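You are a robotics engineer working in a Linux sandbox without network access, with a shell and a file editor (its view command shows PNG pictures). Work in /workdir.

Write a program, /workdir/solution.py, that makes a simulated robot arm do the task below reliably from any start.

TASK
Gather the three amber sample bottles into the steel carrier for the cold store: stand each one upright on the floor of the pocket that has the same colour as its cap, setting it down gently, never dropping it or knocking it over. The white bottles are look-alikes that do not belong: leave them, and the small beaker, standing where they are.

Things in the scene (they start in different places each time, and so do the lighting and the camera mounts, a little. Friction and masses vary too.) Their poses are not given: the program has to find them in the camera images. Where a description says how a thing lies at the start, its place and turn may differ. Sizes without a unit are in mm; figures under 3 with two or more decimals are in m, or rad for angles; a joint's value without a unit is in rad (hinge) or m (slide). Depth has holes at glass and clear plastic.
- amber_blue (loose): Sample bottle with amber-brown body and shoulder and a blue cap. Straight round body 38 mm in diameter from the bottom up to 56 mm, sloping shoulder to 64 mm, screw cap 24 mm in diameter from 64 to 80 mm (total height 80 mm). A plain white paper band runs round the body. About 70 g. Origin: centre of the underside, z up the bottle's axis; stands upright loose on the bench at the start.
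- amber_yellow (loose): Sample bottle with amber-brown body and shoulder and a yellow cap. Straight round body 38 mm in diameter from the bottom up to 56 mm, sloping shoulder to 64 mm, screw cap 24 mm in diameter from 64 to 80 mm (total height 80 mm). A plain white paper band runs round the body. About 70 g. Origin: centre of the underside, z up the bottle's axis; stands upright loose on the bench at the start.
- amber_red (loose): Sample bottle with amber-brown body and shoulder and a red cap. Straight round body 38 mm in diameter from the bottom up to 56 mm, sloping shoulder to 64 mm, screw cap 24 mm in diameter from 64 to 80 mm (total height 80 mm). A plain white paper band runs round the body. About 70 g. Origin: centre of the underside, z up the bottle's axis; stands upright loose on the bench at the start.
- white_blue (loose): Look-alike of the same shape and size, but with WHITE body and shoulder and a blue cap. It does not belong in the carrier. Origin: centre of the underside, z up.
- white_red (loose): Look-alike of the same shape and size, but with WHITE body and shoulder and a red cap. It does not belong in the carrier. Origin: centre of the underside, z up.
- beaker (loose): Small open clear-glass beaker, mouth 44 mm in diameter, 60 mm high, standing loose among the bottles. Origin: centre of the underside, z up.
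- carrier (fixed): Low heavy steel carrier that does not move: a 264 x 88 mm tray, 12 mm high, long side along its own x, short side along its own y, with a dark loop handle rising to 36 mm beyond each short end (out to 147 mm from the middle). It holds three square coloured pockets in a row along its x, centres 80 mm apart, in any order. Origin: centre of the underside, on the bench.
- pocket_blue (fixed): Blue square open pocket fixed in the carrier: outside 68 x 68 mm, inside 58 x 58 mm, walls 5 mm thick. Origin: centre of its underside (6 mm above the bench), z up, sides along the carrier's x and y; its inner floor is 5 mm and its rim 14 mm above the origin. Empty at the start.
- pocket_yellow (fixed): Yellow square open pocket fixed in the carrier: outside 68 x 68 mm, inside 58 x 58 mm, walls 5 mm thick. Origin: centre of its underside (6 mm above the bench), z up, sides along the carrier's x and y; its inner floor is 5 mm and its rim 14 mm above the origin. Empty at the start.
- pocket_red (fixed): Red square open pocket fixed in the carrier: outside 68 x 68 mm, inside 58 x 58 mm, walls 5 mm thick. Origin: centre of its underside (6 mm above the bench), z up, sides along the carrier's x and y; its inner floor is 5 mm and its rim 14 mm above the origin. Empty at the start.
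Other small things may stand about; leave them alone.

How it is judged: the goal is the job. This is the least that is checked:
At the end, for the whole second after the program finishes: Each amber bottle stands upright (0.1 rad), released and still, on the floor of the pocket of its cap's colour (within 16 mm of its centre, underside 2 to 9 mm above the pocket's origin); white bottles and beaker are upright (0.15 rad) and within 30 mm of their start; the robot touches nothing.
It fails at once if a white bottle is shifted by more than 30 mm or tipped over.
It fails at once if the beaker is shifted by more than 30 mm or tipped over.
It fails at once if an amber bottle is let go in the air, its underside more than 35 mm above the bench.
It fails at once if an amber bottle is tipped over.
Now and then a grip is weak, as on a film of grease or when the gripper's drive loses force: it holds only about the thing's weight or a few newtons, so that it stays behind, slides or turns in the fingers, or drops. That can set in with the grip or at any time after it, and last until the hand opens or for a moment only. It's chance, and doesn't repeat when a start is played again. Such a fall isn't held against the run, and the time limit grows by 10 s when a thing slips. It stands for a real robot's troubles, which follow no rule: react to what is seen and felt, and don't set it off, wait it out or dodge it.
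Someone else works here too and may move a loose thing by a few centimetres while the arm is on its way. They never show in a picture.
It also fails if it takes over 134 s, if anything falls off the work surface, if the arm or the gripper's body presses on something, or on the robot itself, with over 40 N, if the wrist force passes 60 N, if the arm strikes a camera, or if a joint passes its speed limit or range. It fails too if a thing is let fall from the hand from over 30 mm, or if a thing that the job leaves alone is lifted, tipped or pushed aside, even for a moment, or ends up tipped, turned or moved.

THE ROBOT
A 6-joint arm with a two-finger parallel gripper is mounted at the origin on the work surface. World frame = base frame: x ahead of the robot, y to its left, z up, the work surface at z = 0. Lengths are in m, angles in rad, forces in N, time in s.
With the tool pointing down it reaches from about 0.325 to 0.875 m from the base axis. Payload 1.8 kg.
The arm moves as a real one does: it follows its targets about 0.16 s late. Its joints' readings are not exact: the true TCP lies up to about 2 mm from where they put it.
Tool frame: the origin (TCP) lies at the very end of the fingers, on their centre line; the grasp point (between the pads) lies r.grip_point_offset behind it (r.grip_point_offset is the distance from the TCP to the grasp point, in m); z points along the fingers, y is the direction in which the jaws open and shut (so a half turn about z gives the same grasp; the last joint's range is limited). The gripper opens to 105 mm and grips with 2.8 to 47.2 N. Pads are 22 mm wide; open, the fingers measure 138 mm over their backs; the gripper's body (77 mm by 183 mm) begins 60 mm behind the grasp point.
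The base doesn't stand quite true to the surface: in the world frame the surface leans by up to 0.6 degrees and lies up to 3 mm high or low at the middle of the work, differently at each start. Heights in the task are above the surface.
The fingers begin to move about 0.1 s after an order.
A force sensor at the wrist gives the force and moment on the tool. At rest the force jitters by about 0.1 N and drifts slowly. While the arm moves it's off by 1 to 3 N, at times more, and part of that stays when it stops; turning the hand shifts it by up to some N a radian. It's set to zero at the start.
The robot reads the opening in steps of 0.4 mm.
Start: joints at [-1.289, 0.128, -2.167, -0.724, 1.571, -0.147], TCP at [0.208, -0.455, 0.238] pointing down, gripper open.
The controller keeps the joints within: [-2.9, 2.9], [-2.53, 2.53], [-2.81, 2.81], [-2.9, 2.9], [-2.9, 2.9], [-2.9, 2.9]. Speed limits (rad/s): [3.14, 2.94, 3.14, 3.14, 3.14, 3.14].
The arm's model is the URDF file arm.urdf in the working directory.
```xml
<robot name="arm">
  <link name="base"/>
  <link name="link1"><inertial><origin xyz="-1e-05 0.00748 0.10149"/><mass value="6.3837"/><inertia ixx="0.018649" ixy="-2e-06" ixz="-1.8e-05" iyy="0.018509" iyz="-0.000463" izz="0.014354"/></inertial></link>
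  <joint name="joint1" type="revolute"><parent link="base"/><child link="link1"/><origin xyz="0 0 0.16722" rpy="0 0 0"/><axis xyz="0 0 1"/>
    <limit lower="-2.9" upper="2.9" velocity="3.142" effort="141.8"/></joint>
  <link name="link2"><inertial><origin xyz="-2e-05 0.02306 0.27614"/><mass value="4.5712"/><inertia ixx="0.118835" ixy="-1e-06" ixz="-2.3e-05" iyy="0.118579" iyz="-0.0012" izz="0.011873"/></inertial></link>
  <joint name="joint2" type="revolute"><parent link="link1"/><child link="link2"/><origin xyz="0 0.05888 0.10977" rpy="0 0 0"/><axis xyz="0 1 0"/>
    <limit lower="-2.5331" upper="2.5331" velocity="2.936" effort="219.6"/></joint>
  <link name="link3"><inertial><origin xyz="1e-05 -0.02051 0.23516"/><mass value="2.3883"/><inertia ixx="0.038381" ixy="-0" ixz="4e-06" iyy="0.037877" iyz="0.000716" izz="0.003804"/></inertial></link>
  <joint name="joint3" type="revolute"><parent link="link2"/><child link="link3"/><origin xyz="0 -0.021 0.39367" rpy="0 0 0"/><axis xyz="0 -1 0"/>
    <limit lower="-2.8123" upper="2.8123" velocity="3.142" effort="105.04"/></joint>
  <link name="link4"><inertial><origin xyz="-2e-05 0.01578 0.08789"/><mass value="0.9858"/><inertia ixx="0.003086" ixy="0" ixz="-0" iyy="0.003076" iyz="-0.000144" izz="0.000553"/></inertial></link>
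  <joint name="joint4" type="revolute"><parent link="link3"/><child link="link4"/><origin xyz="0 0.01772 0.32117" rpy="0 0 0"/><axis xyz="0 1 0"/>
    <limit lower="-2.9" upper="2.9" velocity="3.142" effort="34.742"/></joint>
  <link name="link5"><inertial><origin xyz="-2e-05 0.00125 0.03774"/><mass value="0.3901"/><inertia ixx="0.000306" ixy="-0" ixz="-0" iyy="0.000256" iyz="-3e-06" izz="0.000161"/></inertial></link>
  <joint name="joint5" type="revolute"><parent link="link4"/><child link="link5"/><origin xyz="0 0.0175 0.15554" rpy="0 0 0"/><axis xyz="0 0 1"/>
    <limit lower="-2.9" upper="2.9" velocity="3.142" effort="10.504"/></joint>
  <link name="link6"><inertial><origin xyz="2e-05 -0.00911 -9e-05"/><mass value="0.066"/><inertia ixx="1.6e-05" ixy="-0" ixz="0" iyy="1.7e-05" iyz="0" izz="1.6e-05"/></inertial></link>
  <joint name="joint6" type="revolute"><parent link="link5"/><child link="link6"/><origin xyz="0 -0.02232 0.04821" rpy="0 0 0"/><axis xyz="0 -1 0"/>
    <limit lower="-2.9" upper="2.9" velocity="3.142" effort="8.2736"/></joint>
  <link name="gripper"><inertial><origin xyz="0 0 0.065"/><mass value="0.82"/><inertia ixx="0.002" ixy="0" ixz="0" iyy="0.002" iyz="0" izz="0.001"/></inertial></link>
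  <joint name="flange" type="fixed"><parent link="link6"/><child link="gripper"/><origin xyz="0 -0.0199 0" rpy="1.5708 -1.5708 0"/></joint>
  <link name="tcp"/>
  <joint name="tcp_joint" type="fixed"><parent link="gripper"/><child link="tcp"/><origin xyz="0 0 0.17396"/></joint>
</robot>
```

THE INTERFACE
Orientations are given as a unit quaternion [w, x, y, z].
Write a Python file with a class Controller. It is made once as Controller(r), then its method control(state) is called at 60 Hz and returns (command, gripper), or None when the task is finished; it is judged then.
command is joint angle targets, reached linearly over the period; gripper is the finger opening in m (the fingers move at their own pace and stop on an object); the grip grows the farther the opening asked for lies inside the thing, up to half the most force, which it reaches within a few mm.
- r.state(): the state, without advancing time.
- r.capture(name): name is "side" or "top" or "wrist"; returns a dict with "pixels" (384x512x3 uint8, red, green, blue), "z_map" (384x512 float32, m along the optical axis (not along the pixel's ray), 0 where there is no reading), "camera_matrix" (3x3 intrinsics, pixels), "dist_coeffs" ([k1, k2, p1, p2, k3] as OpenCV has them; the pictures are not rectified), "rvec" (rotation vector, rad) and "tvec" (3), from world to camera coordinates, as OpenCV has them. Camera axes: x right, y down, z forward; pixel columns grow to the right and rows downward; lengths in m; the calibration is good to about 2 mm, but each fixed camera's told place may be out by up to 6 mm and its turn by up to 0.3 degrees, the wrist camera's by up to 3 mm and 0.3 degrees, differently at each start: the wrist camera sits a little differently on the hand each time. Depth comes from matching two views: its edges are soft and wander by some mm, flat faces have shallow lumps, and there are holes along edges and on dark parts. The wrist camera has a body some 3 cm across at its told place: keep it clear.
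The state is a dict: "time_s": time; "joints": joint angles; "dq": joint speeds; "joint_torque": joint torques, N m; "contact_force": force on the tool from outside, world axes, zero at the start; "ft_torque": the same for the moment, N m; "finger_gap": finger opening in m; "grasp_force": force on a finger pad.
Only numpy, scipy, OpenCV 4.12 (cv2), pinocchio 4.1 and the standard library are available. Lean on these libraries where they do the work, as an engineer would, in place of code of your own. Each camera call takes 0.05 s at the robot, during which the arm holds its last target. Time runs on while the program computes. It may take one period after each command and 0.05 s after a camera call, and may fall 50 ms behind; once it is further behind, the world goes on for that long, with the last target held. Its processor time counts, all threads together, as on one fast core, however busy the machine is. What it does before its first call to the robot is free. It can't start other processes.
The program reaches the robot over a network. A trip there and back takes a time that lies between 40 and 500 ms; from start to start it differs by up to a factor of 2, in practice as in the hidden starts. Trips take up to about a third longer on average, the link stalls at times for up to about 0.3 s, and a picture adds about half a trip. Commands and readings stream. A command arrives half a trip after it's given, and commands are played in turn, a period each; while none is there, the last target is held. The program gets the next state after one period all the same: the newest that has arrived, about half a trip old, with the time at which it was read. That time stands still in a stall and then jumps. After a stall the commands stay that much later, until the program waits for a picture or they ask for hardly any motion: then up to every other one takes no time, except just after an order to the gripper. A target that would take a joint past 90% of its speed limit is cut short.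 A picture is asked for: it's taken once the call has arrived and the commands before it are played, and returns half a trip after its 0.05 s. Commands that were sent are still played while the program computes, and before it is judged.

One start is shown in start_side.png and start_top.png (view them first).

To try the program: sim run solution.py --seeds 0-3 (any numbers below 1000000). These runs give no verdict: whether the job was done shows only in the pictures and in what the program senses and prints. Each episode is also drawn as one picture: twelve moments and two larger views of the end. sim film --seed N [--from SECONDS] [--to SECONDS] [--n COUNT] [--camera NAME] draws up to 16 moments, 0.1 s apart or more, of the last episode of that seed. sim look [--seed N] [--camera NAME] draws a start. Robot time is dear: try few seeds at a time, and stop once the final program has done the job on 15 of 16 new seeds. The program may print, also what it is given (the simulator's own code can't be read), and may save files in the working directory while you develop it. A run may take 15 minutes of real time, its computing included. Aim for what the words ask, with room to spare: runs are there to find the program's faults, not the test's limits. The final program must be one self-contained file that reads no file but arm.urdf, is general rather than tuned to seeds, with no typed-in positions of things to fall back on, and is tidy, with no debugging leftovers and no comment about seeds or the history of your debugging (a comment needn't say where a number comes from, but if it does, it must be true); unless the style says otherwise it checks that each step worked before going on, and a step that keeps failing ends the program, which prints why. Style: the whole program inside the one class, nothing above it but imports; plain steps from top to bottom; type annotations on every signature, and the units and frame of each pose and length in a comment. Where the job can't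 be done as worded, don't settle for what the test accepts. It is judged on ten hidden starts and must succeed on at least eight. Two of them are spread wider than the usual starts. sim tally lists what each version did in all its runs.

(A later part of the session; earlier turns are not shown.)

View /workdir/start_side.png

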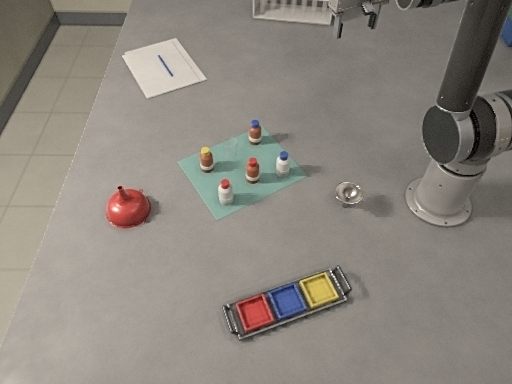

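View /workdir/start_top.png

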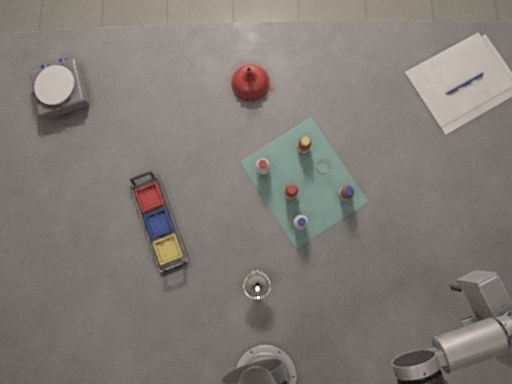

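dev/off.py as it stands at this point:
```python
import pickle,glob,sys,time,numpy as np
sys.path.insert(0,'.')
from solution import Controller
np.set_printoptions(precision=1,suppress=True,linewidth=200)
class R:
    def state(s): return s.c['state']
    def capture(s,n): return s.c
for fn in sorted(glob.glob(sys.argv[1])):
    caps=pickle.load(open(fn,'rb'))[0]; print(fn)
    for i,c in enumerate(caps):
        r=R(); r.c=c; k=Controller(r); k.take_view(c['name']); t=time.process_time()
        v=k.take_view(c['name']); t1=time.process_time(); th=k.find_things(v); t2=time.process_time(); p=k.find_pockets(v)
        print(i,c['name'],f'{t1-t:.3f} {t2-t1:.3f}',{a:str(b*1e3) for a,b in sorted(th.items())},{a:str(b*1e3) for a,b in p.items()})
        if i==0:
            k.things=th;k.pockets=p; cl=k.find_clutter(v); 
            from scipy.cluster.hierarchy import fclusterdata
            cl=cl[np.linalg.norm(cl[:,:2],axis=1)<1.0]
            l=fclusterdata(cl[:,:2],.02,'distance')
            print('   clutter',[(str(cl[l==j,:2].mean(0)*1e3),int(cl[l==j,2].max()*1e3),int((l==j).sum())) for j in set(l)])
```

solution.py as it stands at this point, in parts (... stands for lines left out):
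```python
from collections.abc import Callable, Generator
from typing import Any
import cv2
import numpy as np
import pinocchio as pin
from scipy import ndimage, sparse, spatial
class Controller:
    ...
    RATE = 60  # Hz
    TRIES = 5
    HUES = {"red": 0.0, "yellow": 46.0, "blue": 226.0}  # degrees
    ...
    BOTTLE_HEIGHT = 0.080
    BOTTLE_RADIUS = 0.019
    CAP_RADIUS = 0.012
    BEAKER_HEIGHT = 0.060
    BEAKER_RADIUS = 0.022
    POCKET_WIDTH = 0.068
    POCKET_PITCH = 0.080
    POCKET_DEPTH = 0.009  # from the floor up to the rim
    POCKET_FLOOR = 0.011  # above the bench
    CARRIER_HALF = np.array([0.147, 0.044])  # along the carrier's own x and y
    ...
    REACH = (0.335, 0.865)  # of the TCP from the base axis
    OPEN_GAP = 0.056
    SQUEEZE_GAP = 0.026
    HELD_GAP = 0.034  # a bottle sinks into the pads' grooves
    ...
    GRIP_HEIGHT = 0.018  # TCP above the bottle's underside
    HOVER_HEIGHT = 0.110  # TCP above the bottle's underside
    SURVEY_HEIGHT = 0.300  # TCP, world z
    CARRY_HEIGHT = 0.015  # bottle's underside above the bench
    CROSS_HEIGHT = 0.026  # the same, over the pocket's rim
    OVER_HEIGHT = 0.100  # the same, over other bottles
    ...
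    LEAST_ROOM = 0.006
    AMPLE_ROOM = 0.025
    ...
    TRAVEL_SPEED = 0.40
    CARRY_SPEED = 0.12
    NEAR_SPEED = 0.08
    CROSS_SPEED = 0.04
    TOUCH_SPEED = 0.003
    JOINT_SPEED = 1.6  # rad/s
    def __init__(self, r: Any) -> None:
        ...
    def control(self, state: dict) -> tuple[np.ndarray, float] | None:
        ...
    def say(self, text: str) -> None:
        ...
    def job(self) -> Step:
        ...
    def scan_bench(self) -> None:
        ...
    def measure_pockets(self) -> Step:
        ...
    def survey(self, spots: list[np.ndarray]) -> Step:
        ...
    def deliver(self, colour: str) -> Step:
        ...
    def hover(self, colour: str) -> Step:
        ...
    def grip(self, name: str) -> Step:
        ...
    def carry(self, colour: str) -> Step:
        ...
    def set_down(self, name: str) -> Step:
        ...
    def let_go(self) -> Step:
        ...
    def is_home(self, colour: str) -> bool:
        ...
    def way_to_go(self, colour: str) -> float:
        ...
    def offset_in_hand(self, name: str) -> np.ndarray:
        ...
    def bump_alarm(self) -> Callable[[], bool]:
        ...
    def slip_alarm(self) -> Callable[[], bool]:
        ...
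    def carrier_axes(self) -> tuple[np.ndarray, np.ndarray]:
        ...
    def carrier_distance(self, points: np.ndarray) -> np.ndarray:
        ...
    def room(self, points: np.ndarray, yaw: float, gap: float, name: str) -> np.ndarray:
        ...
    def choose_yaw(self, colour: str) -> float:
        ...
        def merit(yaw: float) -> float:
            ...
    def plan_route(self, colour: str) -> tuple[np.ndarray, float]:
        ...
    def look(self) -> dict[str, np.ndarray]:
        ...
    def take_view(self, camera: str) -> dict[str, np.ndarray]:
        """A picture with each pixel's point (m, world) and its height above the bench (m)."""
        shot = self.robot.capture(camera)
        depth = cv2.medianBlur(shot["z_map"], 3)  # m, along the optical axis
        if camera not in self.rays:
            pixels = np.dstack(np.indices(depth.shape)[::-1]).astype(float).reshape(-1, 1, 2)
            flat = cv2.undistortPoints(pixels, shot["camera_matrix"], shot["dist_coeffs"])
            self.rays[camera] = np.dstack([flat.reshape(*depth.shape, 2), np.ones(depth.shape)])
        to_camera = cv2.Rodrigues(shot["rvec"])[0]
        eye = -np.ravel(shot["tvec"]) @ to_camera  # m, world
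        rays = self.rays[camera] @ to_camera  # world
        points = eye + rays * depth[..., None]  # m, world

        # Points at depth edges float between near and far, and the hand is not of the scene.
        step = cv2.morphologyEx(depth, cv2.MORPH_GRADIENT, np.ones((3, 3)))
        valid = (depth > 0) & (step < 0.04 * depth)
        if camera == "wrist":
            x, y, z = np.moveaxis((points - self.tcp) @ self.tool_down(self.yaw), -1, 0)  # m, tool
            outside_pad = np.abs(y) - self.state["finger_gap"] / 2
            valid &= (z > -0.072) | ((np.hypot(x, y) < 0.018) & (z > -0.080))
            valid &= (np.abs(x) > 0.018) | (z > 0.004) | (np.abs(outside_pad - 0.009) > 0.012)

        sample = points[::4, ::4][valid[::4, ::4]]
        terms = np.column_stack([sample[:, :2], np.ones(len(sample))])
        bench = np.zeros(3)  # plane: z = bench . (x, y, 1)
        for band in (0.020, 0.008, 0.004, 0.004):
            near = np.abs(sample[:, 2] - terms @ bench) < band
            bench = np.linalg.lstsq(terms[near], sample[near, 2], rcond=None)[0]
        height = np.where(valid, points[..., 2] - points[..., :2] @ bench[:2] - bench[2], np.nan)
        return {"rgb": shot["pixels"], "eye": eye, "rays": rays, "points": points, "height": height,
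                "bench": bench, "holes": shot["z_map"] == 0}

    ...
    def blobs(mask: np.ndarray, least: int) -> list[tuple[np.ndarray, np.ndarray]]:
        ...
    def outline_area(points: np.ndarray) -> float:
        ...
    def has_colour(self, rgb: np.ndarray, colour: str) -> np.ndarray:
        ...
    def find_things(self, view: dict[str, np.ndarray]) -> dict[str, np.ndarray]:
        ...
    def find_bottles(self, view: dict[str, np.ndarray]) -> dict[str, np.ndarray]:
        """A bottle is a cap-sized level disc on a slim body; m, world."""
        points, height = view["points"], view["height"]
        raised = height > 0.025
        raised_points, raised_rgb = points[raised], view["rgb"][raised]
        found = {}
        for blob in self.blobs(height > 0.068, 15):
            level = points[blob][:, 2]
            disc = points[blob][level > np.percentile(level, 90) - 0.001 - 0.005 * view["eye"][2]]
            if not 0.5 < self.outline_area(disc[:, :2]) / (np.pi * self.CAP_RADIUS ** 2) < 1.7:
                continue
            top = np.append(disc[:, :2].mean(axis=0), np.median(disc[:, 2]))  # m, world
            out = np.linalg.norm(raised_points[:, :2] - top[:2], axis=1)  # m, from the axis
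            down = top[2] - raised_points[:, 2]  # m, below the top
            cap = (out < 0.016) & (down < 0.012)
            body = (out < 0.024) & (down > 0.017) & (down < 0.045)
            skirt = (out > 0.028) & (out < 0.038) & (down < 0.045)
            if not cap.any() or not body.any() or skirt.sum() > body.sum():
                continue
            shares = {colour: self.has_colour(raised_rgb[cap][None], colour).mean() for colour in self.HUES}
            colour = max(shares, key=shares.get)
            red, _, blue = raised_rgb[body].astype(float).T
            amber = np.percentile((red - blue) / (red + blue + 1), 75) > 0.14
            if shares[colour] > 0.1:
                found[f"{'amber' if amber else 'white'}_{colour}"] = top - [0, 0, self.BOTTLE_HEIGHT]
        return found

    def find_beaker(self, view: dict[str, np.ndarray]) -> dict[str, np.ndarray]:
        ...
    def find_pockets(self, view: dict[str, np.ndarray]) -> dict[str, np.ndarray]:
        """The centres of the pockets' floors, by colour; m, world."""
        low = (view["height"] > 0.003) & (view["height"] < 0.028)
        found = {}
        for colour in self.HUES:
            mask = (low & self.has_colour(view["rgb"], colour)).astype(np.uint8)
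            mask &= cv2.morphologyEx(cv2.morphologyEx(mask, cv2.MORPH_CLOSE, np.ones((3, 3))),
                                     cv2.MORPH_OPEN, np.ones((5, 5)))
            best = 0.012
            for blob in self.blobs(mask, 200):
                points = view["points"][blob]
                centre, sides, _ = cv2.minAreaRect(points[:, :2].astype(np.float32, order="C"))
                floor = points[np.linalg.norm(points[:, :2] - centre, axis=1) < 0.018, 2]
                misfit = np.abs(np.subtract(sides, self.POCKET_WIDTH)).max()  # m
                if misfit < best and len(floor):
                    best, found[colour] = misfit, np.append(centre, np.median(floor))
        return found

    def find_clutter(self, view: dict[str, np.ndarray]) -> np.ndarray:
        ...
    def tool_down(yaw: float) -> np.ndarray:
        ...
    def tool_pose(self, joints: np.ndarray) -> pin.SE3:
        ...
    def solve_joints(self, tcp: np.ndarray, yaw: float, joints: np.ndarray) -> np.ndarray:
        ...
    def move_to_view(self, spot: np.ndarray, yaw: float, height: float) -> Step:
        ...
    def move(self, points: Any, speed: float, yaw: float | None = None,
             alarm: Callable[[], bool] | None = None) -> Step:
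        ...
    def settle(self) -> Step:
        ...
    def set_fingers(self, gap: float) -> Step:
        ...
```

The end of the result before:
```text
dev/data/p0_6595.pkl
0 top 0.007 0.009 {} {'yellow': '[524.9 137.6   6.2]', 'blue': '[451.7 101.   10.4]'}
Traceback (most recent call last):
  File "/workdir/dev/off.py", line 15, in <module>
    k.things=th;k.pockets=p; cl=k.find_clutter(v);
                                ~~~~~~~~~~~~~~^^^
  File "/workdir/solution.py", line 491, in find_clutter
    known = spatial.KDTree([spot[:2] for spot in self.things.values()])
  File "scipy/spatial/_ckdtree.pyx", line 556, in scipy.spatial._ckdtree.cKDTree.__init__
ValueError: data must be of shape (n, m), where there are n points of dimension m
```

```bash
cd /workdir; cat > dev/snap.py <<'E'
import pickle, numpy as np
class Controller:
    def __init__(s,r): s.r=r
    def control(s,st):
        caps=[]
        for n in ('top','side'):
            c=s.r.capture(n); c['name']=n; c['state']=st; caps.append(c)
        k=int(abs(c['tvec']).sum()*1e6)%100000
        pickle.dump((caps,[]),open(f'dev/data/s{k}.pkl','wb')); print(k, s.r.state()['time_s'])
E
sim run dev/snap.py --seeds 3-14 | grep -v -e peaks -e printed -e drawn | paste - -
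cat > dev/t.py <<'E'
import pickle,glob,sys,time,numpy as np
sys.path.insert(0,'.')
from solution import Controller
np.set_printoptions(precision=0,suppress=True,linewidth=200)
class R:
    def state(s): return s.c['state']
    def capture(s,n): return s.c
for fn in sorted(glob.glob('dev/data/p*'))[:2]:
    caps=pickle.load(open(fn,'rb'))[0]
    for c in caps[:2]+caps[3:5]:
        r=R(); r.c=c; k=Controller(r); v=k.take_view(c['name']); print(c['name'])
        for b in k.blobs(v['height']>.06,8):
            P=v['points'][b]; h=v['height'][b]
            if not (.4<P[:,0].mean()<.9 and abs(P[:,1].mean())<.4):continue
            top=np.percentile(h,90)
            print('  ',len(h),P.mean(0)*1e3,int(top*1e3),[round(k.outline_area(P[h>top-t,:2])/452e-6,2) for t in (.003,.006,.009,.012)])
        if c['name']=='top':
            b=k.blobs(v['height']>.06,20); b=[x for x in b if .4<v['points'][x][:,0].mean()<.7][0]; i,j=int(b[0].mean()),int(b[1].mean()); print(v['height'][i-9:i+10,j-9:j+10]*1e3)
E
python3 dev/t.py
```

```text
seed 3: ran (1.91 s)	    39027 0.525
seed 4: ran (1.75 s)	    41381 0.4
seed 5: ran (1.79 s)	    40576 0.425
seed 6: ran (1.72 s)	    60913 0.3667
seed 7: ran (1.87 s)	    92572 0.5
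seed 8: ran (1.91 s)	    71112 0.5333
seed 9: ran (1.82 s)	    78167 0.4417
seed 10: ran (1.77 s)	    98506 0.4
seed 11: ran (1.76 s)	    16611 0.3917
seed 12: ran (1.88 s)	    45034 0.5083
seed 13: ran (1.95 s)	    75285 0.55
seed 14: ran (1.82 s)	    57003 0.4417
12 run	
top
   70 [842.  45.  66.] 81 [0.23, 0.3, 0.37, 0.59]
   66 [ 736. -116.   65.] 77 [0.16, 0.4, 0.65, 0.71]
   54 [674.  16.  68.] 77 [0.26, 0.41, 0.47, 0.62]
   76 [ 650. -148.   66.] 77 [0.32, 0.48, 0.59, 0.76]
   58 [596. -30.  67.] 76 [0.27, 0.35, 0.49, 0.63]
   74 [497. -38.  69.] 78 [0.3, 0.46, 0.57, 0.77]
[[ 1.  1.  1.  1.  1.  1.  1. -1. -1. -1.  1. -2. -2. -2. -2. -2. -1.  0.  0.]
 [ 0.  0.  0.  0.  0.  0.  0. -1. -1. -1.  0.  0. -0. -2. -2. -2. -2. -0. -0.]
 [-0. -0. -1.  0. -0.  0.  0. nan nan nan nan  1.  0. -1. -1. -1. -2. -1. -1.]
 [-1. -1. -1.  0. -0. nan nan nan nan nan nan nan nan  6.  1. -0. -1. -1.  1.]
 [-2.  1.  1.  2. nan nan nan nan nan nan nan nan nan nan 10.  3. -1. -1. -2.]
 [-1.  2.  3. nan nan nan nan nan nan nan nan nan nan nan nan 10.  2. -0. -2.]
 [ 0.  3.  8. nan nan nan nan nan nan 77. 77. 73. 67. nan nan nan  6.  2. -3.]
 [ 3.  8. 15. nan nan nan nan nan 76. 78. 78. 78. 72. 65. nan nan 13.  2. -1.]
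 [ 5.  9. 21. 44. 57. 68. 72. 76. 77. 77. 78. 78. 76. 70. 55. nan 19.  3.  0.]
 [ 4. 14. 28. 44. 59. 67. 72. 76. 77. 77. 77. 77. 76. 69. 59. 45. 25.  7. -0.]
 [ 4. 14. 28. 47. 59. 66. 72. 73. 76. 76. 76. 75. 69. 66. 59. 45. 28.  9.  3.]
 [ 3. 13. 46. 55. 55. 62. 67. 71. 73. 73. 71. 70. 66. 62. 56. 45. 28. 12.  3.]
 [ 5.  9. 34. 52. 54. 58. 61. 65. 65. 65. 65. 65. 62. 57. 54. 44. 30. 13.  3.]
 [ 4.  8. nan 42. 48. 54. 57. 60. 60. 62. 57. 57. 57. 54. 51. 41. 30. 13.  3.]
 [ 3.  4. 13. 27. 34. 47. 54. 54. 55. 56. 55. 53. 53. 50. 41. 34. 25.  8.  2.]
 [ 2.  3.  4. 20. 26. 34. 44. 46. 48. 48. 50. 50. 49. 40. 34. 25. 21.  5.  2.]
 [-0. -0.  3.  9. 20. 27. 32. 41. 41. 39. 39. 38. 34. 32. 26. 21. 14.  5.  1.]
 [ 1. -0.  3.  5. 10. 18. 25. 26. 26. 26. 28. 29. 29. 25. 21. 14.  8.  4. -1.]
 [-1. -1. -1.  3.  4.  9. 15. 16. 18. 18. 20. 20. 17. 13.  9.  7.  3.  1. -1.]]
side
   46 [ 657. -149.   68.] 78 [0.08, 0.09, 0.17, 0.21]
   74 [ 745. -117.   67.] 77 [0.29, 0.62, 0.7, 0.75]
   75 [508. -40.  69.] 76 [0.27, 0.52, 0.65, 0.82]
   61 [602. -32.  69.] 77 [0.3, 0.45, 0.53, 0.7]
   74 [683.  19.  69.] 78 [0.24, 0.4, 0.48, 0.56]
   71 [843.  40.  67.] 81 [0.16, 0.24, 0.27, 0.42]
wrist
   751 [ 742. -119.   72.] 79 [0.75, 0.81, 0.84, 0.87]
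   663 [684.   8.  73.] 79 [0.79, 0.86, 0.86, 0.88]
   640 [ 660. -150.   73.] 79 [0.81, 0.83, 0.86, 0.88]
   527 [605. -36.  73.] 79 [0.69, 0.72, 0.73, 0.75]
   538 [510. -43.  73.] 79 [0.74, 0.82, 0.83, 0.86]
wrist
   1807 [ 744. -118.   74.] 79 [0.83, 0.85, 0.87, 0.87]
   1622 [686.   8.  73.] 79 [0.79, 0.82, 0.83, 0.84]
   1531 [ 661. -151.   73.] 79 [0.83, 0.84, 0.84, 0.84]
   1292 [606. -36.  73.] 79 [0.81, 0.82, 0.83, 0.83]
top
   74 [849.  36.  75.] 81 [0.24, 0.27, 0.36, 0.53]
   69 [687.  89.  76.] 79 [0.3, 0.53, 0.64, 0.68]
   83 [616. 146.  76.] 82 [0.23, 0.49, 0.67, 0.72]
   69 [594.   3.  73.] 78 [0.28, 0.36, 0.56, 0.69]
   75 [526.  53.  74.] 78 [0.29, 0.5, 0.67, 0.73]
   86 [468. 114.  75.] 80 [0.29, 0.55, 0.67, 0.88]
[[ 1.  0. -0.  1. -1.  3.  3.  3.  3.  3.  6.  4.  3.  2.  3.  3.  4.  4.  5.]
 [ 1.  1.  1.  2.  2.  3.  3.  3.  5.  6.  7.  6.  5.  5.  3.  3.  4.  5.  5.]
 [-0.  0.  1.  2.  2.  2.  4.  5. 10. 14. 15. 15. 10.  6.  4.  3.  4.  4.  5.]
 [ 1.  2.  3.  3.  3.  4.  5. 13. nan nan nan nan nan 11.  6.  4.  4.  4.  4.]
 [ 2.  3.  3.  3.  4.  5. 12. nan nan 58. nan nan nan nan 12.  5.  5.  4.  5.]
 [ 3.  4.  4.  4.  5.  9. nan nan nan 73. 76. 74. nan nan nan nan  5.  2.  4.]
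 [ 2.  3.  4.  4.  6. nan nan nan 74. 76. 78. 76. 74. nan nan nan  8.  5.  4.]
 [ 3.  3.  3.  4.  8. nan nan 73. 77. 79. 80. 80. 78. 67. nan nan 16.  3.  2.]
 [ 1.  2.  3.  4. 21. nan nan 75. 77. 80. 80. 80. 78. 71. 61. 41. 16.  4.  2.]
 [ 2.  2.  3. 10. nan 46. 66. 75. 79. 80. 80. 79. 79. 72. 60. 41. 24.  5.  3.]
 [ 1.  1.  2. 10. nan 56. 65. 75. 79. 80. 79. 79. 75. 71. 60. 46. 24.  7.  3.]
 [ 1.  1.  2. 16. nan 59. 66. 72. 76. 78. 78. 78. 75. 68. 59. 49. 31. 11.  2.]
 [ 2.  1.  4. 17. 38. 59. 65. 70. 72. 74. 74. 74. 67. 65. 59. 49. 32. 13.  1.]
 [ 1.  2.  4. 16. 37. 57. 62. 65. 69. 69. 68. 67. 64. 62. 58. 49. 30. 14.  1.]
 [ 3.  1.  4. 15. nan 46. 56. 60. 63. 64. 64. 63. 63. 61. 54. 47. 30. 15.  5.]
 [ 1. -0.  2.  8. 23. 39. 47. 54. 59. 59. 59. 59. 58. 57. 52. 46. 28. 14.  5.]
 [ 0.  0.  1.  6. 16. 25. 39. 50. 54. 57. 57. 57. 52. 52. 45. 37. 27. 13.  6.]
 [ 1.  1.  1.  4.  8. 18. 35. 38. 49. 52. 52. 51. 51. 45. 44. 34. 24. 10.  6.]
 [ 1.  1. -0.  0.  4. 13. 21. 35. 40. 41. 47. 43. 43. 43. 36. 26. 12.  9.  6.]]
side
   54 [601.  16.  69.] 76 [0.23, 0.38, 0.42, 0.5]
   64 [849.  45.  71.] 82 [0.04, 0.05, 0.1, 0.25]
   91 [528.  69.  70.] 79 [0.33, 0.57, 0.63, 0.79]
   81 [689. 102.  70.] 77 [0.3, 0.52, 0.63, 0.7]
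   73 [470. 126.  70.] 77 [0.29, 0.47, 0.62, 0.7]
   85 [622. 160.  71.] 77 [0.36, 0.54, 0.62, 0.74]
wrist
   418 [674.  88.  70.] 79 [0.27, 0.3, 0.3, 0.34]
   692 [613. 144.  73.] 80 [0.74, 0.78, 0.82, 0.85]
   676 [592.   5.  73.] 80 [0.79, 0.83, 0.84, 0.84]
   569 [524.  56.  72.] 79 [0.7, 0.77, 0.81, 0.82]
   579 [463. 113.  72.] 80 [0.79, 0.81, 0.89, 0.89]
wrist
   375 [673.  90.  61.] 63 [0.67, 0.72, 0.72, 0.72]
   720 [676.  88.  79.] 80 [0.39, 0.39, 0.39, 0.39]
   12 [682.  73.  61.] 63 [0.0, 0.01, 0.01, 0.01]
   1652 [614. 144.  74.] 79 [0.82, 0.84, 0.84, 0.84]
   1782 [593.   6.  73.] 79 [0.85, 0.87, 0.87, 0.88]
   1442 [525.  57.  72.] 79 [0.82, 0.84, 0.85, 0.86]
   1219 [465. 114.  72.] 79 [0.78, 0.8, 0.82, 0.83]
```

```bash
cd /workdir; python3 - <<'E'
s=open('solution.py').read()
old=s[s.index('            level = points[blob][:, 2]'):s.index('            top = np.append(disc')]
new='''            level = points[blob][:, 2]
            pixel = np.median(view["pixel"][blob])  # m; edges are soft over about this much
            disc = points[blob][level > np.percentile(level, 90) - 0.001 - 2.5 * pixel]
            radius = np.sqrt(self.outline_area(disc[:, :2]) / np.pi) + 1.3 * pixel  # m
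            if abs(radius - self.CAP_RADIUS) > 0.003:
                continue
'''
s=s.replace(old,new)
s=s.replace('''"bench": bench, "holes": shot["z_map"] == 0}''','''"bench": bench, "holes": shot["z_map"] == 0, "pixel": depth / shot["camera_matrix"][0, 0]}''')
s=s.replace('''                misfit = np.abs(np.subtract(sides, self.POCKET_WIDTH)).max()  # m
''','''                misfit = np.abs(np.subtract(sides, self.POCKET_WIDTH)).max()  # m
                print(colour,np.array(sides)*1e3,end=';')
''')
open('solution.py','w').write(s)
E
sed -i 's/precision=1/precision=0/' dev/off.py;python3 dev/off.py 'dev/data/*.pkl'
```

```text
dev/data/p0_6595.pkl
red [78. 80.];yellow [77. 79.];blue [69. 74.];0 top 0.008 0.014 {'amber_blue': '[ 652. -149.   -8.]', 'amber_red': '[498. -39.  -6.]', 'amber_yellow': '[597. -30.  -9.]', 'white_blue': '[ 737. -116.  -12.]', 'white_red': '[674.  16.  -8.]'} {'yellow': '[525. 138.   6.]', 'blue': '[452. 101.  10.]'}
   clutter [('[58. 11.]', 27, 8), ('[246.  26.]', 58, 651), ('[776. 591.]', 69, 1002), ('[652. 198.]', 26, 119), ('[827.  45.]', 84, 1019)]
red [113.  40.];red [72. 83.];yellow [72. 85.];blue [71. 81.];1 side 0.006 0.012 {'amber_red': '[507. -43.  -5.]', 'amber_yellow': '[603. -34.  -5.]', 'beaker': '[ 560. -170.   -0.]', 'white_blue': '[ 744. -121.   -7.]', 'white_red': '[684.  18.  -5.]'} {}
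2 wrist 0.009 0.006 {} {}
red [13. 69.];red [75. 81.];yellow [52. 83.];blue [57. 98.];3 wrist 0.009 0.011 {'amber_blue': '[ 659. -152.   -2.]', 'amber_red': '[508. -43.  -0.]', 'amber_yellow': '[603. -36.  -1.]', 'beaker': '[ 556. -172.   -0.]', 'white_blue': '[ 744. -121.   -2.]', 'white_red': '[684.  11.  -2.]'} {}
red [10. 62.];red [74. 79.];yellow [16. 53.];blue [41. 19.];4 wrist 0.009 0.011 {'amber_blue': '[ 659. -153.   -1.]', 'amber_yellow': '[603. -36.  -1.]', 'white_blue': '[ 744. -120.   -2.]', 'white_red': '[684.  10.  -1.]'} {'red': '[599. 165.  11.]'}
red [20. 81.];yellow [53. 66.];blue [22. 10.];5 wrist 0.009 0.014 {'amber_blue': '[ 657. -155.   -1.]', 'amber_red': '[506. -45.   0.]', 'amber_yellow': '[601. -38.  -0.]', 'white_blue': '[ 741. -122.   -2.]', 'white_red': '[682.   9.  -1.]'} {}
red [76. 80.];yellow [77. 80.];blue [68. 74.];6 top 0.005 0.014 {'amber_blue': '[ 652. -149.   -9.]', 'white_blue': '[ 736. -116.  -10.]', 'white_red': '[674.  17.  -6.]'} {'red': '[595. 172.   7.]', 'blue': '[452. 101.  12.]'}
red [117.  52.];red [73. 84.];yellow [73. 84.];blue [71. 82.];7 side 0.006 0.015 {'beaker': '[ 561. -170.   -0.]', 'white_blue': '[ 743. -116.   -6.]', 'white_red': '[683.  17.  -5.]'} {}
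dev/data/p1_5548.pkl
red [78. 83.];yellow [81. 82.];blue [75. 72.];0 top 0.006 0.014 {'amber_red': '[617. 146.   2.]', 'amber_yellow': '[689.  89.   1.]', 'white_blue': '[470. 115.  -0.]', 'white_red': '[596.   3.  -2.]'} {'blue': '[ 538. -164.   11.]'}
   clutter [('[786. 581.]', 71, 899), ('[837.  35.]', 85, 1002), ('[257.  20.]', 60, 682), ('[ 14. -75.]', 15, 10), ('[ 53. -59.]', 20, 13), ('[47. 67.]', 14, 4), ('[71. 15.]', 21, 45), ('[ 664. -240.]', 23, 58), ('[ 604. -228.]', 15, 41), ('[523.  55.]', 79, 156), ('[439. -94.]', 26, 113)]
red [91. 86.];red [107.  48.];yellow [89. 82.];blue [88. 74.];1 side 0.005 0.013 {'amber_blue': '[471. 124.  -5.]', 'amber_red': '[622. 158.  -4.]', 'amber_yellow': '[690.  97.  -4.]', 'white_blue': '[527.  66.  -3.]', 'white_red': '[601.  14.  -7.]'} {}
yellow [41. 91.];2 wrist 0.010 0.006 {} {}
red [88. 48.];yellow [80. 77.];blue [77. 74.];3 wrist 0.010 0.011 {'amber_blue': '[461. 113.  -2.]', 'amber_red': '[612. 147.  -1.]', 'beaker': '[537. 214.  -1.]', 'white_blue': '[522.  55.  -2.]', 'white_red': '[591.   2.  -2.]'} {'yellow': '[ 452. -135.    8.]', 'blue': '[ 528. -168.    8.]'}
yellow [87. 56.];4 wrist 0.010 0.012 {'amber_blue': '[461. 115.  -1.]', 'amber_red': '[612. 147.  -1.]', 'beaker': '[536. 217.  -0.]', 'white_blue': '[522.  56.  -1.]', 'white_red': '[592.   3.  -2.]'} {}
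5 wrist 0.009 0.012 {'amber_blue': '[462. 114.  -1.]', 'amber_red': '[613. 146.  -1.]', 'amber_yellow': '[682.  87.  -1.]', 'beaker': '[538. 211.  -0.]', 'white_blue': '[523.  55.  -1.]'} {}
red [78. 83.];yellow [81. 82.];blue [75. 73.];6 top 0.005 0.015 {'white_red': '[594.   2.  -1.]'} {'blue': '[ 538. -164.   10.]'}
red [107.  47.];7 side 0.005 0.014 {'amber_red': '[619. 157.  -5.]', 'amber_yellow': '[690.  98.  -3.]', 'beaker': '[547. 214.   1.]'} {}
dev/data/s16611.pkl
red [77. 78.];yellow [79. 79.];blue [74. 74.];0 top 0.006 0.015 {'amber_red': '[429. 247.  -5.]', 'amber_yellow': '[516. 198.  -3.]', 'white_blue': '[448. 104.  -4.]', 'white_red': '[367. 134.  -6.]'} {'red': '[ 377. -264.   12.]', 'yellow': '[ 449. -300.   12.]', 'blue': '[ 520. -337.   12.]'}
   clutter [('[775. 585.]', 70, 1117), ('[247.  19.]', 63, 662), ('[ 49. -14.]', 32, 345), ('[586. 159.]', 80, 151), ('[826.  39.]', 83, 992)]
red [89. 78.];red [101.  42.];yellow [92. 81.];blue [83. 78.];1 side 0.006 0.013 {'amber_blue': '[464. 103.  -6.]', 'amber_red': '[444. 249.  -8.]', 'amber_yellow': '[529. 203.  -5.]', 'white_blue': '[610. 169.  -7.]', 'white_red': '[382. 135.  -8.]'} {}
dev/data/s39027.pkl
red [79. 77.];yellow [80. 78.];blue [70. 71.];0 top 0.007 0.016 {'amber_blue': '[ 646. -146.   -4.]', 'amber_red': '[ 631. -312.   -1.]', 'amber_yellow': '[ 441. -287.   -5.]', 'white_blue': '[ 456. -140.   -6.]', 'white_red': '[ 554. -162.   -3.]'} {'red': '[596. 196.  12.]', 'blue': '[513. 190.   9.]'}
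   clutter [('[253.  17.]', 61, 651), ('[ 54. -11.]', 33, 497), ('[783. 579.]', 70, 1034), ('[836.  33.]', 85, 1058), ('[736. 198.]', 28, 78)]
red [115.  49.];red [78. 80.];yellow [79. 85.];blue [72. 80.];1 side 0.006 0.013 {'amber_blue': '[ 646. -135.   -2.]', 'amber_yellow': '[ 444. -280.   -5.]', 'beaker': '[ 538. -276.    4.]', 'white_blue': '[ 451. -128.   -2.]', 'white_red': '[ 552. -153.   -2.]'} {'red': '[595. 200.  14.]', 'blue': '[513. 191.  14.]'}
dev/data/s40576.pkl
red [79. 80.];yellow [80. 78.];blue [78. 73.];0 top 0.006 0.014 {'amber_blue': '[ 574. -185.   -8.]', 'amber_red': '[587. -56.  -6.]', 'amber_yellow': '[ 670. -231.   -7.]', 'white_blue': '[ 488. -209.  -10.]', 'white_red': '[497. -59.  -6.]'} {'red': '[465. 215.   9.]', 'yellow': '[387. 233.   9.]', 'blue': '[544. 198.  10.]'}
   clutter [('[252.  20.]', 60, 637), ('[60. 14.]', 28, 85), ('[ 11. -70.]', 17, 40), ('[782. 581.]', 69, 1012), ('[834.  36.]', 78, 1064)]
red [110.  45.];red [83. 79.];yellow [81. 78.];blue [79. 72.];1 side 0.006 0.013 {'amber_blue': '[ 578. -175.  -10.]', 'amber_red': '[590. -49.  -6.]', 'amber_yellow': '[ 674. -226.  -10.]', 'white_blue': '[ 492. -200.   -8.]', 'white_red': '[499. -52.  -5.]'} {'blue': '[542. 198.  11.]'}
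dev/data/s41381.pkl
red [79. 81.];yellow [80. 83.];blue [75. 71.];0 top 0.006 0.013 {'amber_blue': '[506. 205.  -5.]', 'amber_red': '[522.  98.  -6.]', 'amber_yellow': '[617. 107.  -6.]', 'white_blue': '[402. 214.  -2.]', 'white_red': '[446.  49.  -4.]'} {'blue': '[ 530. -183.    9.]'}
   clutter [('[781. 584.]', 68, 877), ('[834.  38.]', 83, 1023), ('[ 617. -249.]', 15, 13), ('[ 651. -259.]', 26, 60), ('[252.  23.]', 62, 689), ('[ 408. -111.]', 25, 46), ('[ 451. -117.]', 15, 47)]
red [88. 80.];red [109.  38.];yellow [94. 85.];blue [88. 70.];1 side 0.005 0.014 {'amber_blue': '[503. 204.  -4.]', 'amber_red': '[526.  99.  -6.]', 'amber_yellow': '[620. 101.  -7.]', 'white_blue': '[405. 214.  -3.]', 'white_red': '[450.  46.  -5.]'} {}
dev/data/s45034.pkl
red [78. 76.];yellow [80. 76.];blue [75. 71.];0 top 0.006 0.013 {'amber_blue': '[663.  -6.  -6.]', 'amber_red': '[ 627. -161.   -9.]', 'amber_yellow': '[580. -42. -10.]', 'white_blue': '[491. -64.  -9.]', 'white_red': '[ 546. -188.   -7.]'} {'red': '[513. 253.   6.]', 'yellow': '[360. 305.   4.]', 'blue': '[438. 279.   2.]'}
   clutter [('[250.  24.]', 60, 657), ('[54. 35.]', 30, 132), ('[ 50. -53.]', 14, 4), ('[ 24. -68.]', 15, 8), ('[780. 590.]', 70, 917), ('[837.  42.]', 88, 1012)]
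red [112.  55.];red [81. 76.];yellow [81. 78.];blue [80. 73.];1 side 0.005 0.013 {'amber_blue': '[671.  -3.   3.]', 'amber_red': '[ 636. -160.   -0.]', 'amber_yellow': '[584. -41.  -1.]', 'beaker': '[ 726. -147.    6.]', 'white_blue': '[498. -63.  -3.]', 'white_red': '[ 552. -191.   -3.]'} {'blue': '[437. 271.  13.]'}
dev/data/s57003.pkl
red [81. 80.];yellow [77. 78.];blue [71. 73.];0 top 0.006 0.014 {'amber_red': '[ 418. -274.    2.]', 'amber_yellow': '[ 605. -238.    0.]', 'white_blue': '[ 500. -248.   -0.]', 'white_red': '[576. -99.   0.]'} {'yellow': '[583. 109.  15.]', 'blue': '[655. 136.  16.]'}
   clutter [('[775. 589.]', 71, 1071), ('[451.  52.]', 30, 127), ('[ 492. -109.]', 82, 159), ('[249.  24.]', 61, 677), ('[49. -2.]', 39, 257)]
red [84. 86.];yellow [78. 85.];blue [68. 78.];1 side 0.006 0.014 {'amber_blue': '[ 504. -249.   -5.]', 'amber_red': '[ 429. -279.   -7.]', 'amber_yellow': '[ 613. -245.   -3.]', 'beaker': '[ 414. -145.   -2.]', 'white_blue': '[ 505. -113.   -8.]', 'white_red': '[ 584. -103.   -4.]'} {'blue': '[660. 129.   8.]'}
dev/data/s60913.pkl
red [79. 77.];yellow [80. 78.];blue [69. 65.];0 top 0.006 0.013 {'amber_red': '[542. 207.   1.]', 'amber_yellow': '[371. 216.   5.]', 'white_blue': '[436.  79.   4.]', 'white_red': '[344.  78.   4.]'} {'red': '[ 600. -190.   17.]', 'yellow': '[ 441. -170.   19.]', 'blue': '[ 520. -182.   17.]'}
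   clutter [('[56.  7.]', 44, 53), ('[ 19. -60.]', 35, 16), ('[779. 582.]', 68, 1101), ('[526.  42.]', 79, 181), ('[833.  35.]', 78, 1112)]
red [82. 94.];red [106.  38.];yellow [94. 79.];blue [84. 72.];1 side 0.005 0.013 {'amber_blue': '[440.  91.   4.]', 'amber_red': '[548. 216.   3.]', 'amber_yellow': '[372. 229.   4.]', 'beaker': '[466. 198.   7.]', 'white_blue': '[533.  56.   4.]', 'white_red': '[347.  90.   4.]'} {}
dev/data/s71112.pkl
red [78. 78.];yellow [77. 79.];blue [70. 74.];0 top 0.006 0.013 {'amber_blue': '[629.  56.   0.]', 'amber_red': '[686. 181.   2.]', 'amber_yellow': '[505. 262.   2.]', 'white_blue': '[545.  98.   4.]', 'white_red': '[602. 214.   0.]'} {'red': '[ 554. -258.   17.]', 'yellow': '[ 400. -303.   16.]', 'blue': '[ 477. -281.   18.]'}
   clutter [('[56. 11.]', 47, 86), ('[249.  16.]', 59, 614), ('[781. 578.]', 70, 1105), ('[834.  31.]', 84, 1075)]
red [78. 86.];red [109.  46.];yellow [85. 91.];blue [70. 80.];1 side 0.005 0.012 {'amber_blue': '[634.  61.   1.]', 'amber_red': '[688. 187.  -1.]', 'amber_yellow': '[508. 267.  -1.]', 'beaker': '[455. 124.   3.]', 'white_blue': '[547. 101.   1.]', 'white_red': '[597. 217.  -0.]'} {'blue': '[ 472. -283.   15.]'}
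dev/data/s75285.pkl
red [79. 79.];yellow [79. 79.];blue [71. 69.];0 top 0.006 0.013 {'amber_red': '[ 585. -385.   -4.]', 'amber_yellow': '[ 432. -310.   -4.]', 'white_blue': '[ 502. -341.   -3.]', 'white_red': '[ 481. -200.   -1.]'} {'red': '[595. 297.  15.]', 'yellow': '[518. 316.  15.]', 'blue': '[439. 335.  15.]'}
   clutter [('[786. 586.]', 69, 783), ('[63. 15.]', 42, 89), ('[261.  26.]', 61, 676), ('[844.  42.]', 82, 1074), ('[ 568. -204.]', 81, 146)]
red [114.  46.];red [80. 77.];yellow [79. 80.];blue [78. 72.];1 side 0.005 0.012 {'amber_blue': '[ 566. -203.    1.]', 'white_blue': '[ 497. -339.   -2.]', 'white_red': '[ 475. -201.    4.]'} {'yellow': '[507. 308.  19.]', 'blue': '[428. 327.  18.]'}
dev/data/s78167.pkl
red [80. 78.];yellow [81. 82.];blue [71. 74.];0 top 0.005 0.014 {'amber_blue': '[ 512. -399.   -4.]', 'amber_red': '[ 560. -291.   -3.]', 'amber_yellow': '[ 433. -368.   -2.]', 'white_blue': '[ 466. -246.   -3.]', 'white_red': '[ 381. -222.   -2.]'} {'red': '[654. 255.   8.]', 'blue': '[576. 234.   9.]'}
   clutter [('[788. 581.]', 69, 799), ('[842.  38.]', 83, 1032), ('[440. 198.]', 32, 128), ('[261.  22.]', 61, 592), ('[64.  8.]', 22, 12)]
red [112.  47.];red [74. 84.];yellow [80. 84.];blue [65. 71.];1 side 0.004 0.012 {'amber_red': '[ 559. -286.  -16.]', 'amber_yellow': '[ 427. -365.  -13.]', 'white_blue': '[ 467. -241.  -12.]', 'white_red': '[ 377. -218.  -12.]'} {'blue': '[567. 236.   3.]'}
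dev/data/s92572.pkl
red [78. 79.];yellow [79. 81.];blue [76. 72.];0 top 0.005 0.012 {'amber_blue': '[ 673. -197.   -1.]', 'amber_red': '[ 501. -258.   -2.]', 'amber_yellow': '[550. -93.   0.]', 'white_blue': '[ 463. -121.    2.]', 'white_red': '[624. -44.   1.]'} {'red': '[580. 112.  16.]', 'blue': '[501. 132.  16.]'}
   clutter [('[779. 582.]', 69, 1089), ('[716.  71.]', 28, 107), ('[255.  16.]', 59, 669), ('[65. 12.]', 25, 64), ('[ 33. -61.]', 21, 44)]
red [86. 80.];yellow [88. 84.];blue [82. 77.];1 side 0.005 0.011 {'amber_red': '[ 503. -258.   -7.]', 'amber_yellow': '[557. -89. -10.]', 'white_blue': '[ 465. -116.   -4.]', 'white_red': '[631. -34.  -6.]'} {}
dev/data/s98506.pkl
red [80. 78.];yellow [80. 82.];blue [78. 74.];0 top 0.005 0.013 {'amber_red': '[636. 181.  -6.]', 'amber_yellow': '[424. 256.  -6.]', 'white_blue': '[507. 300.  -4.]', 'white_red': '[600. 311.  -3.]'} {'red': '[ 463. -220.    7.]', 'blue': '[ 539. -249.    7.]'}
   clutter [('[783. 584.]', 69, 919), ('[ 674. -298.]', 26, 111), ('[59. 20.]', 32, 16), ('[253.  22.]', 62, 640), ('[543. 163.]', 80, 154), ('[838.  39.]', 81, 1034)]
red [92. 77.];red [116.  49.];yellow [84. 83.];blue [81. 70.];1 side 0.005 0.012 {'amber_blue': '[507. 314.  -0.]', 'amber_red': '[636. 190.  -3.]', 'amber_yellow': '[425. 268.  -1.]', 'white_blue': '[544. 182.  -6.]', 'white_red': '[597. 323.  -2.]'} {}
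```

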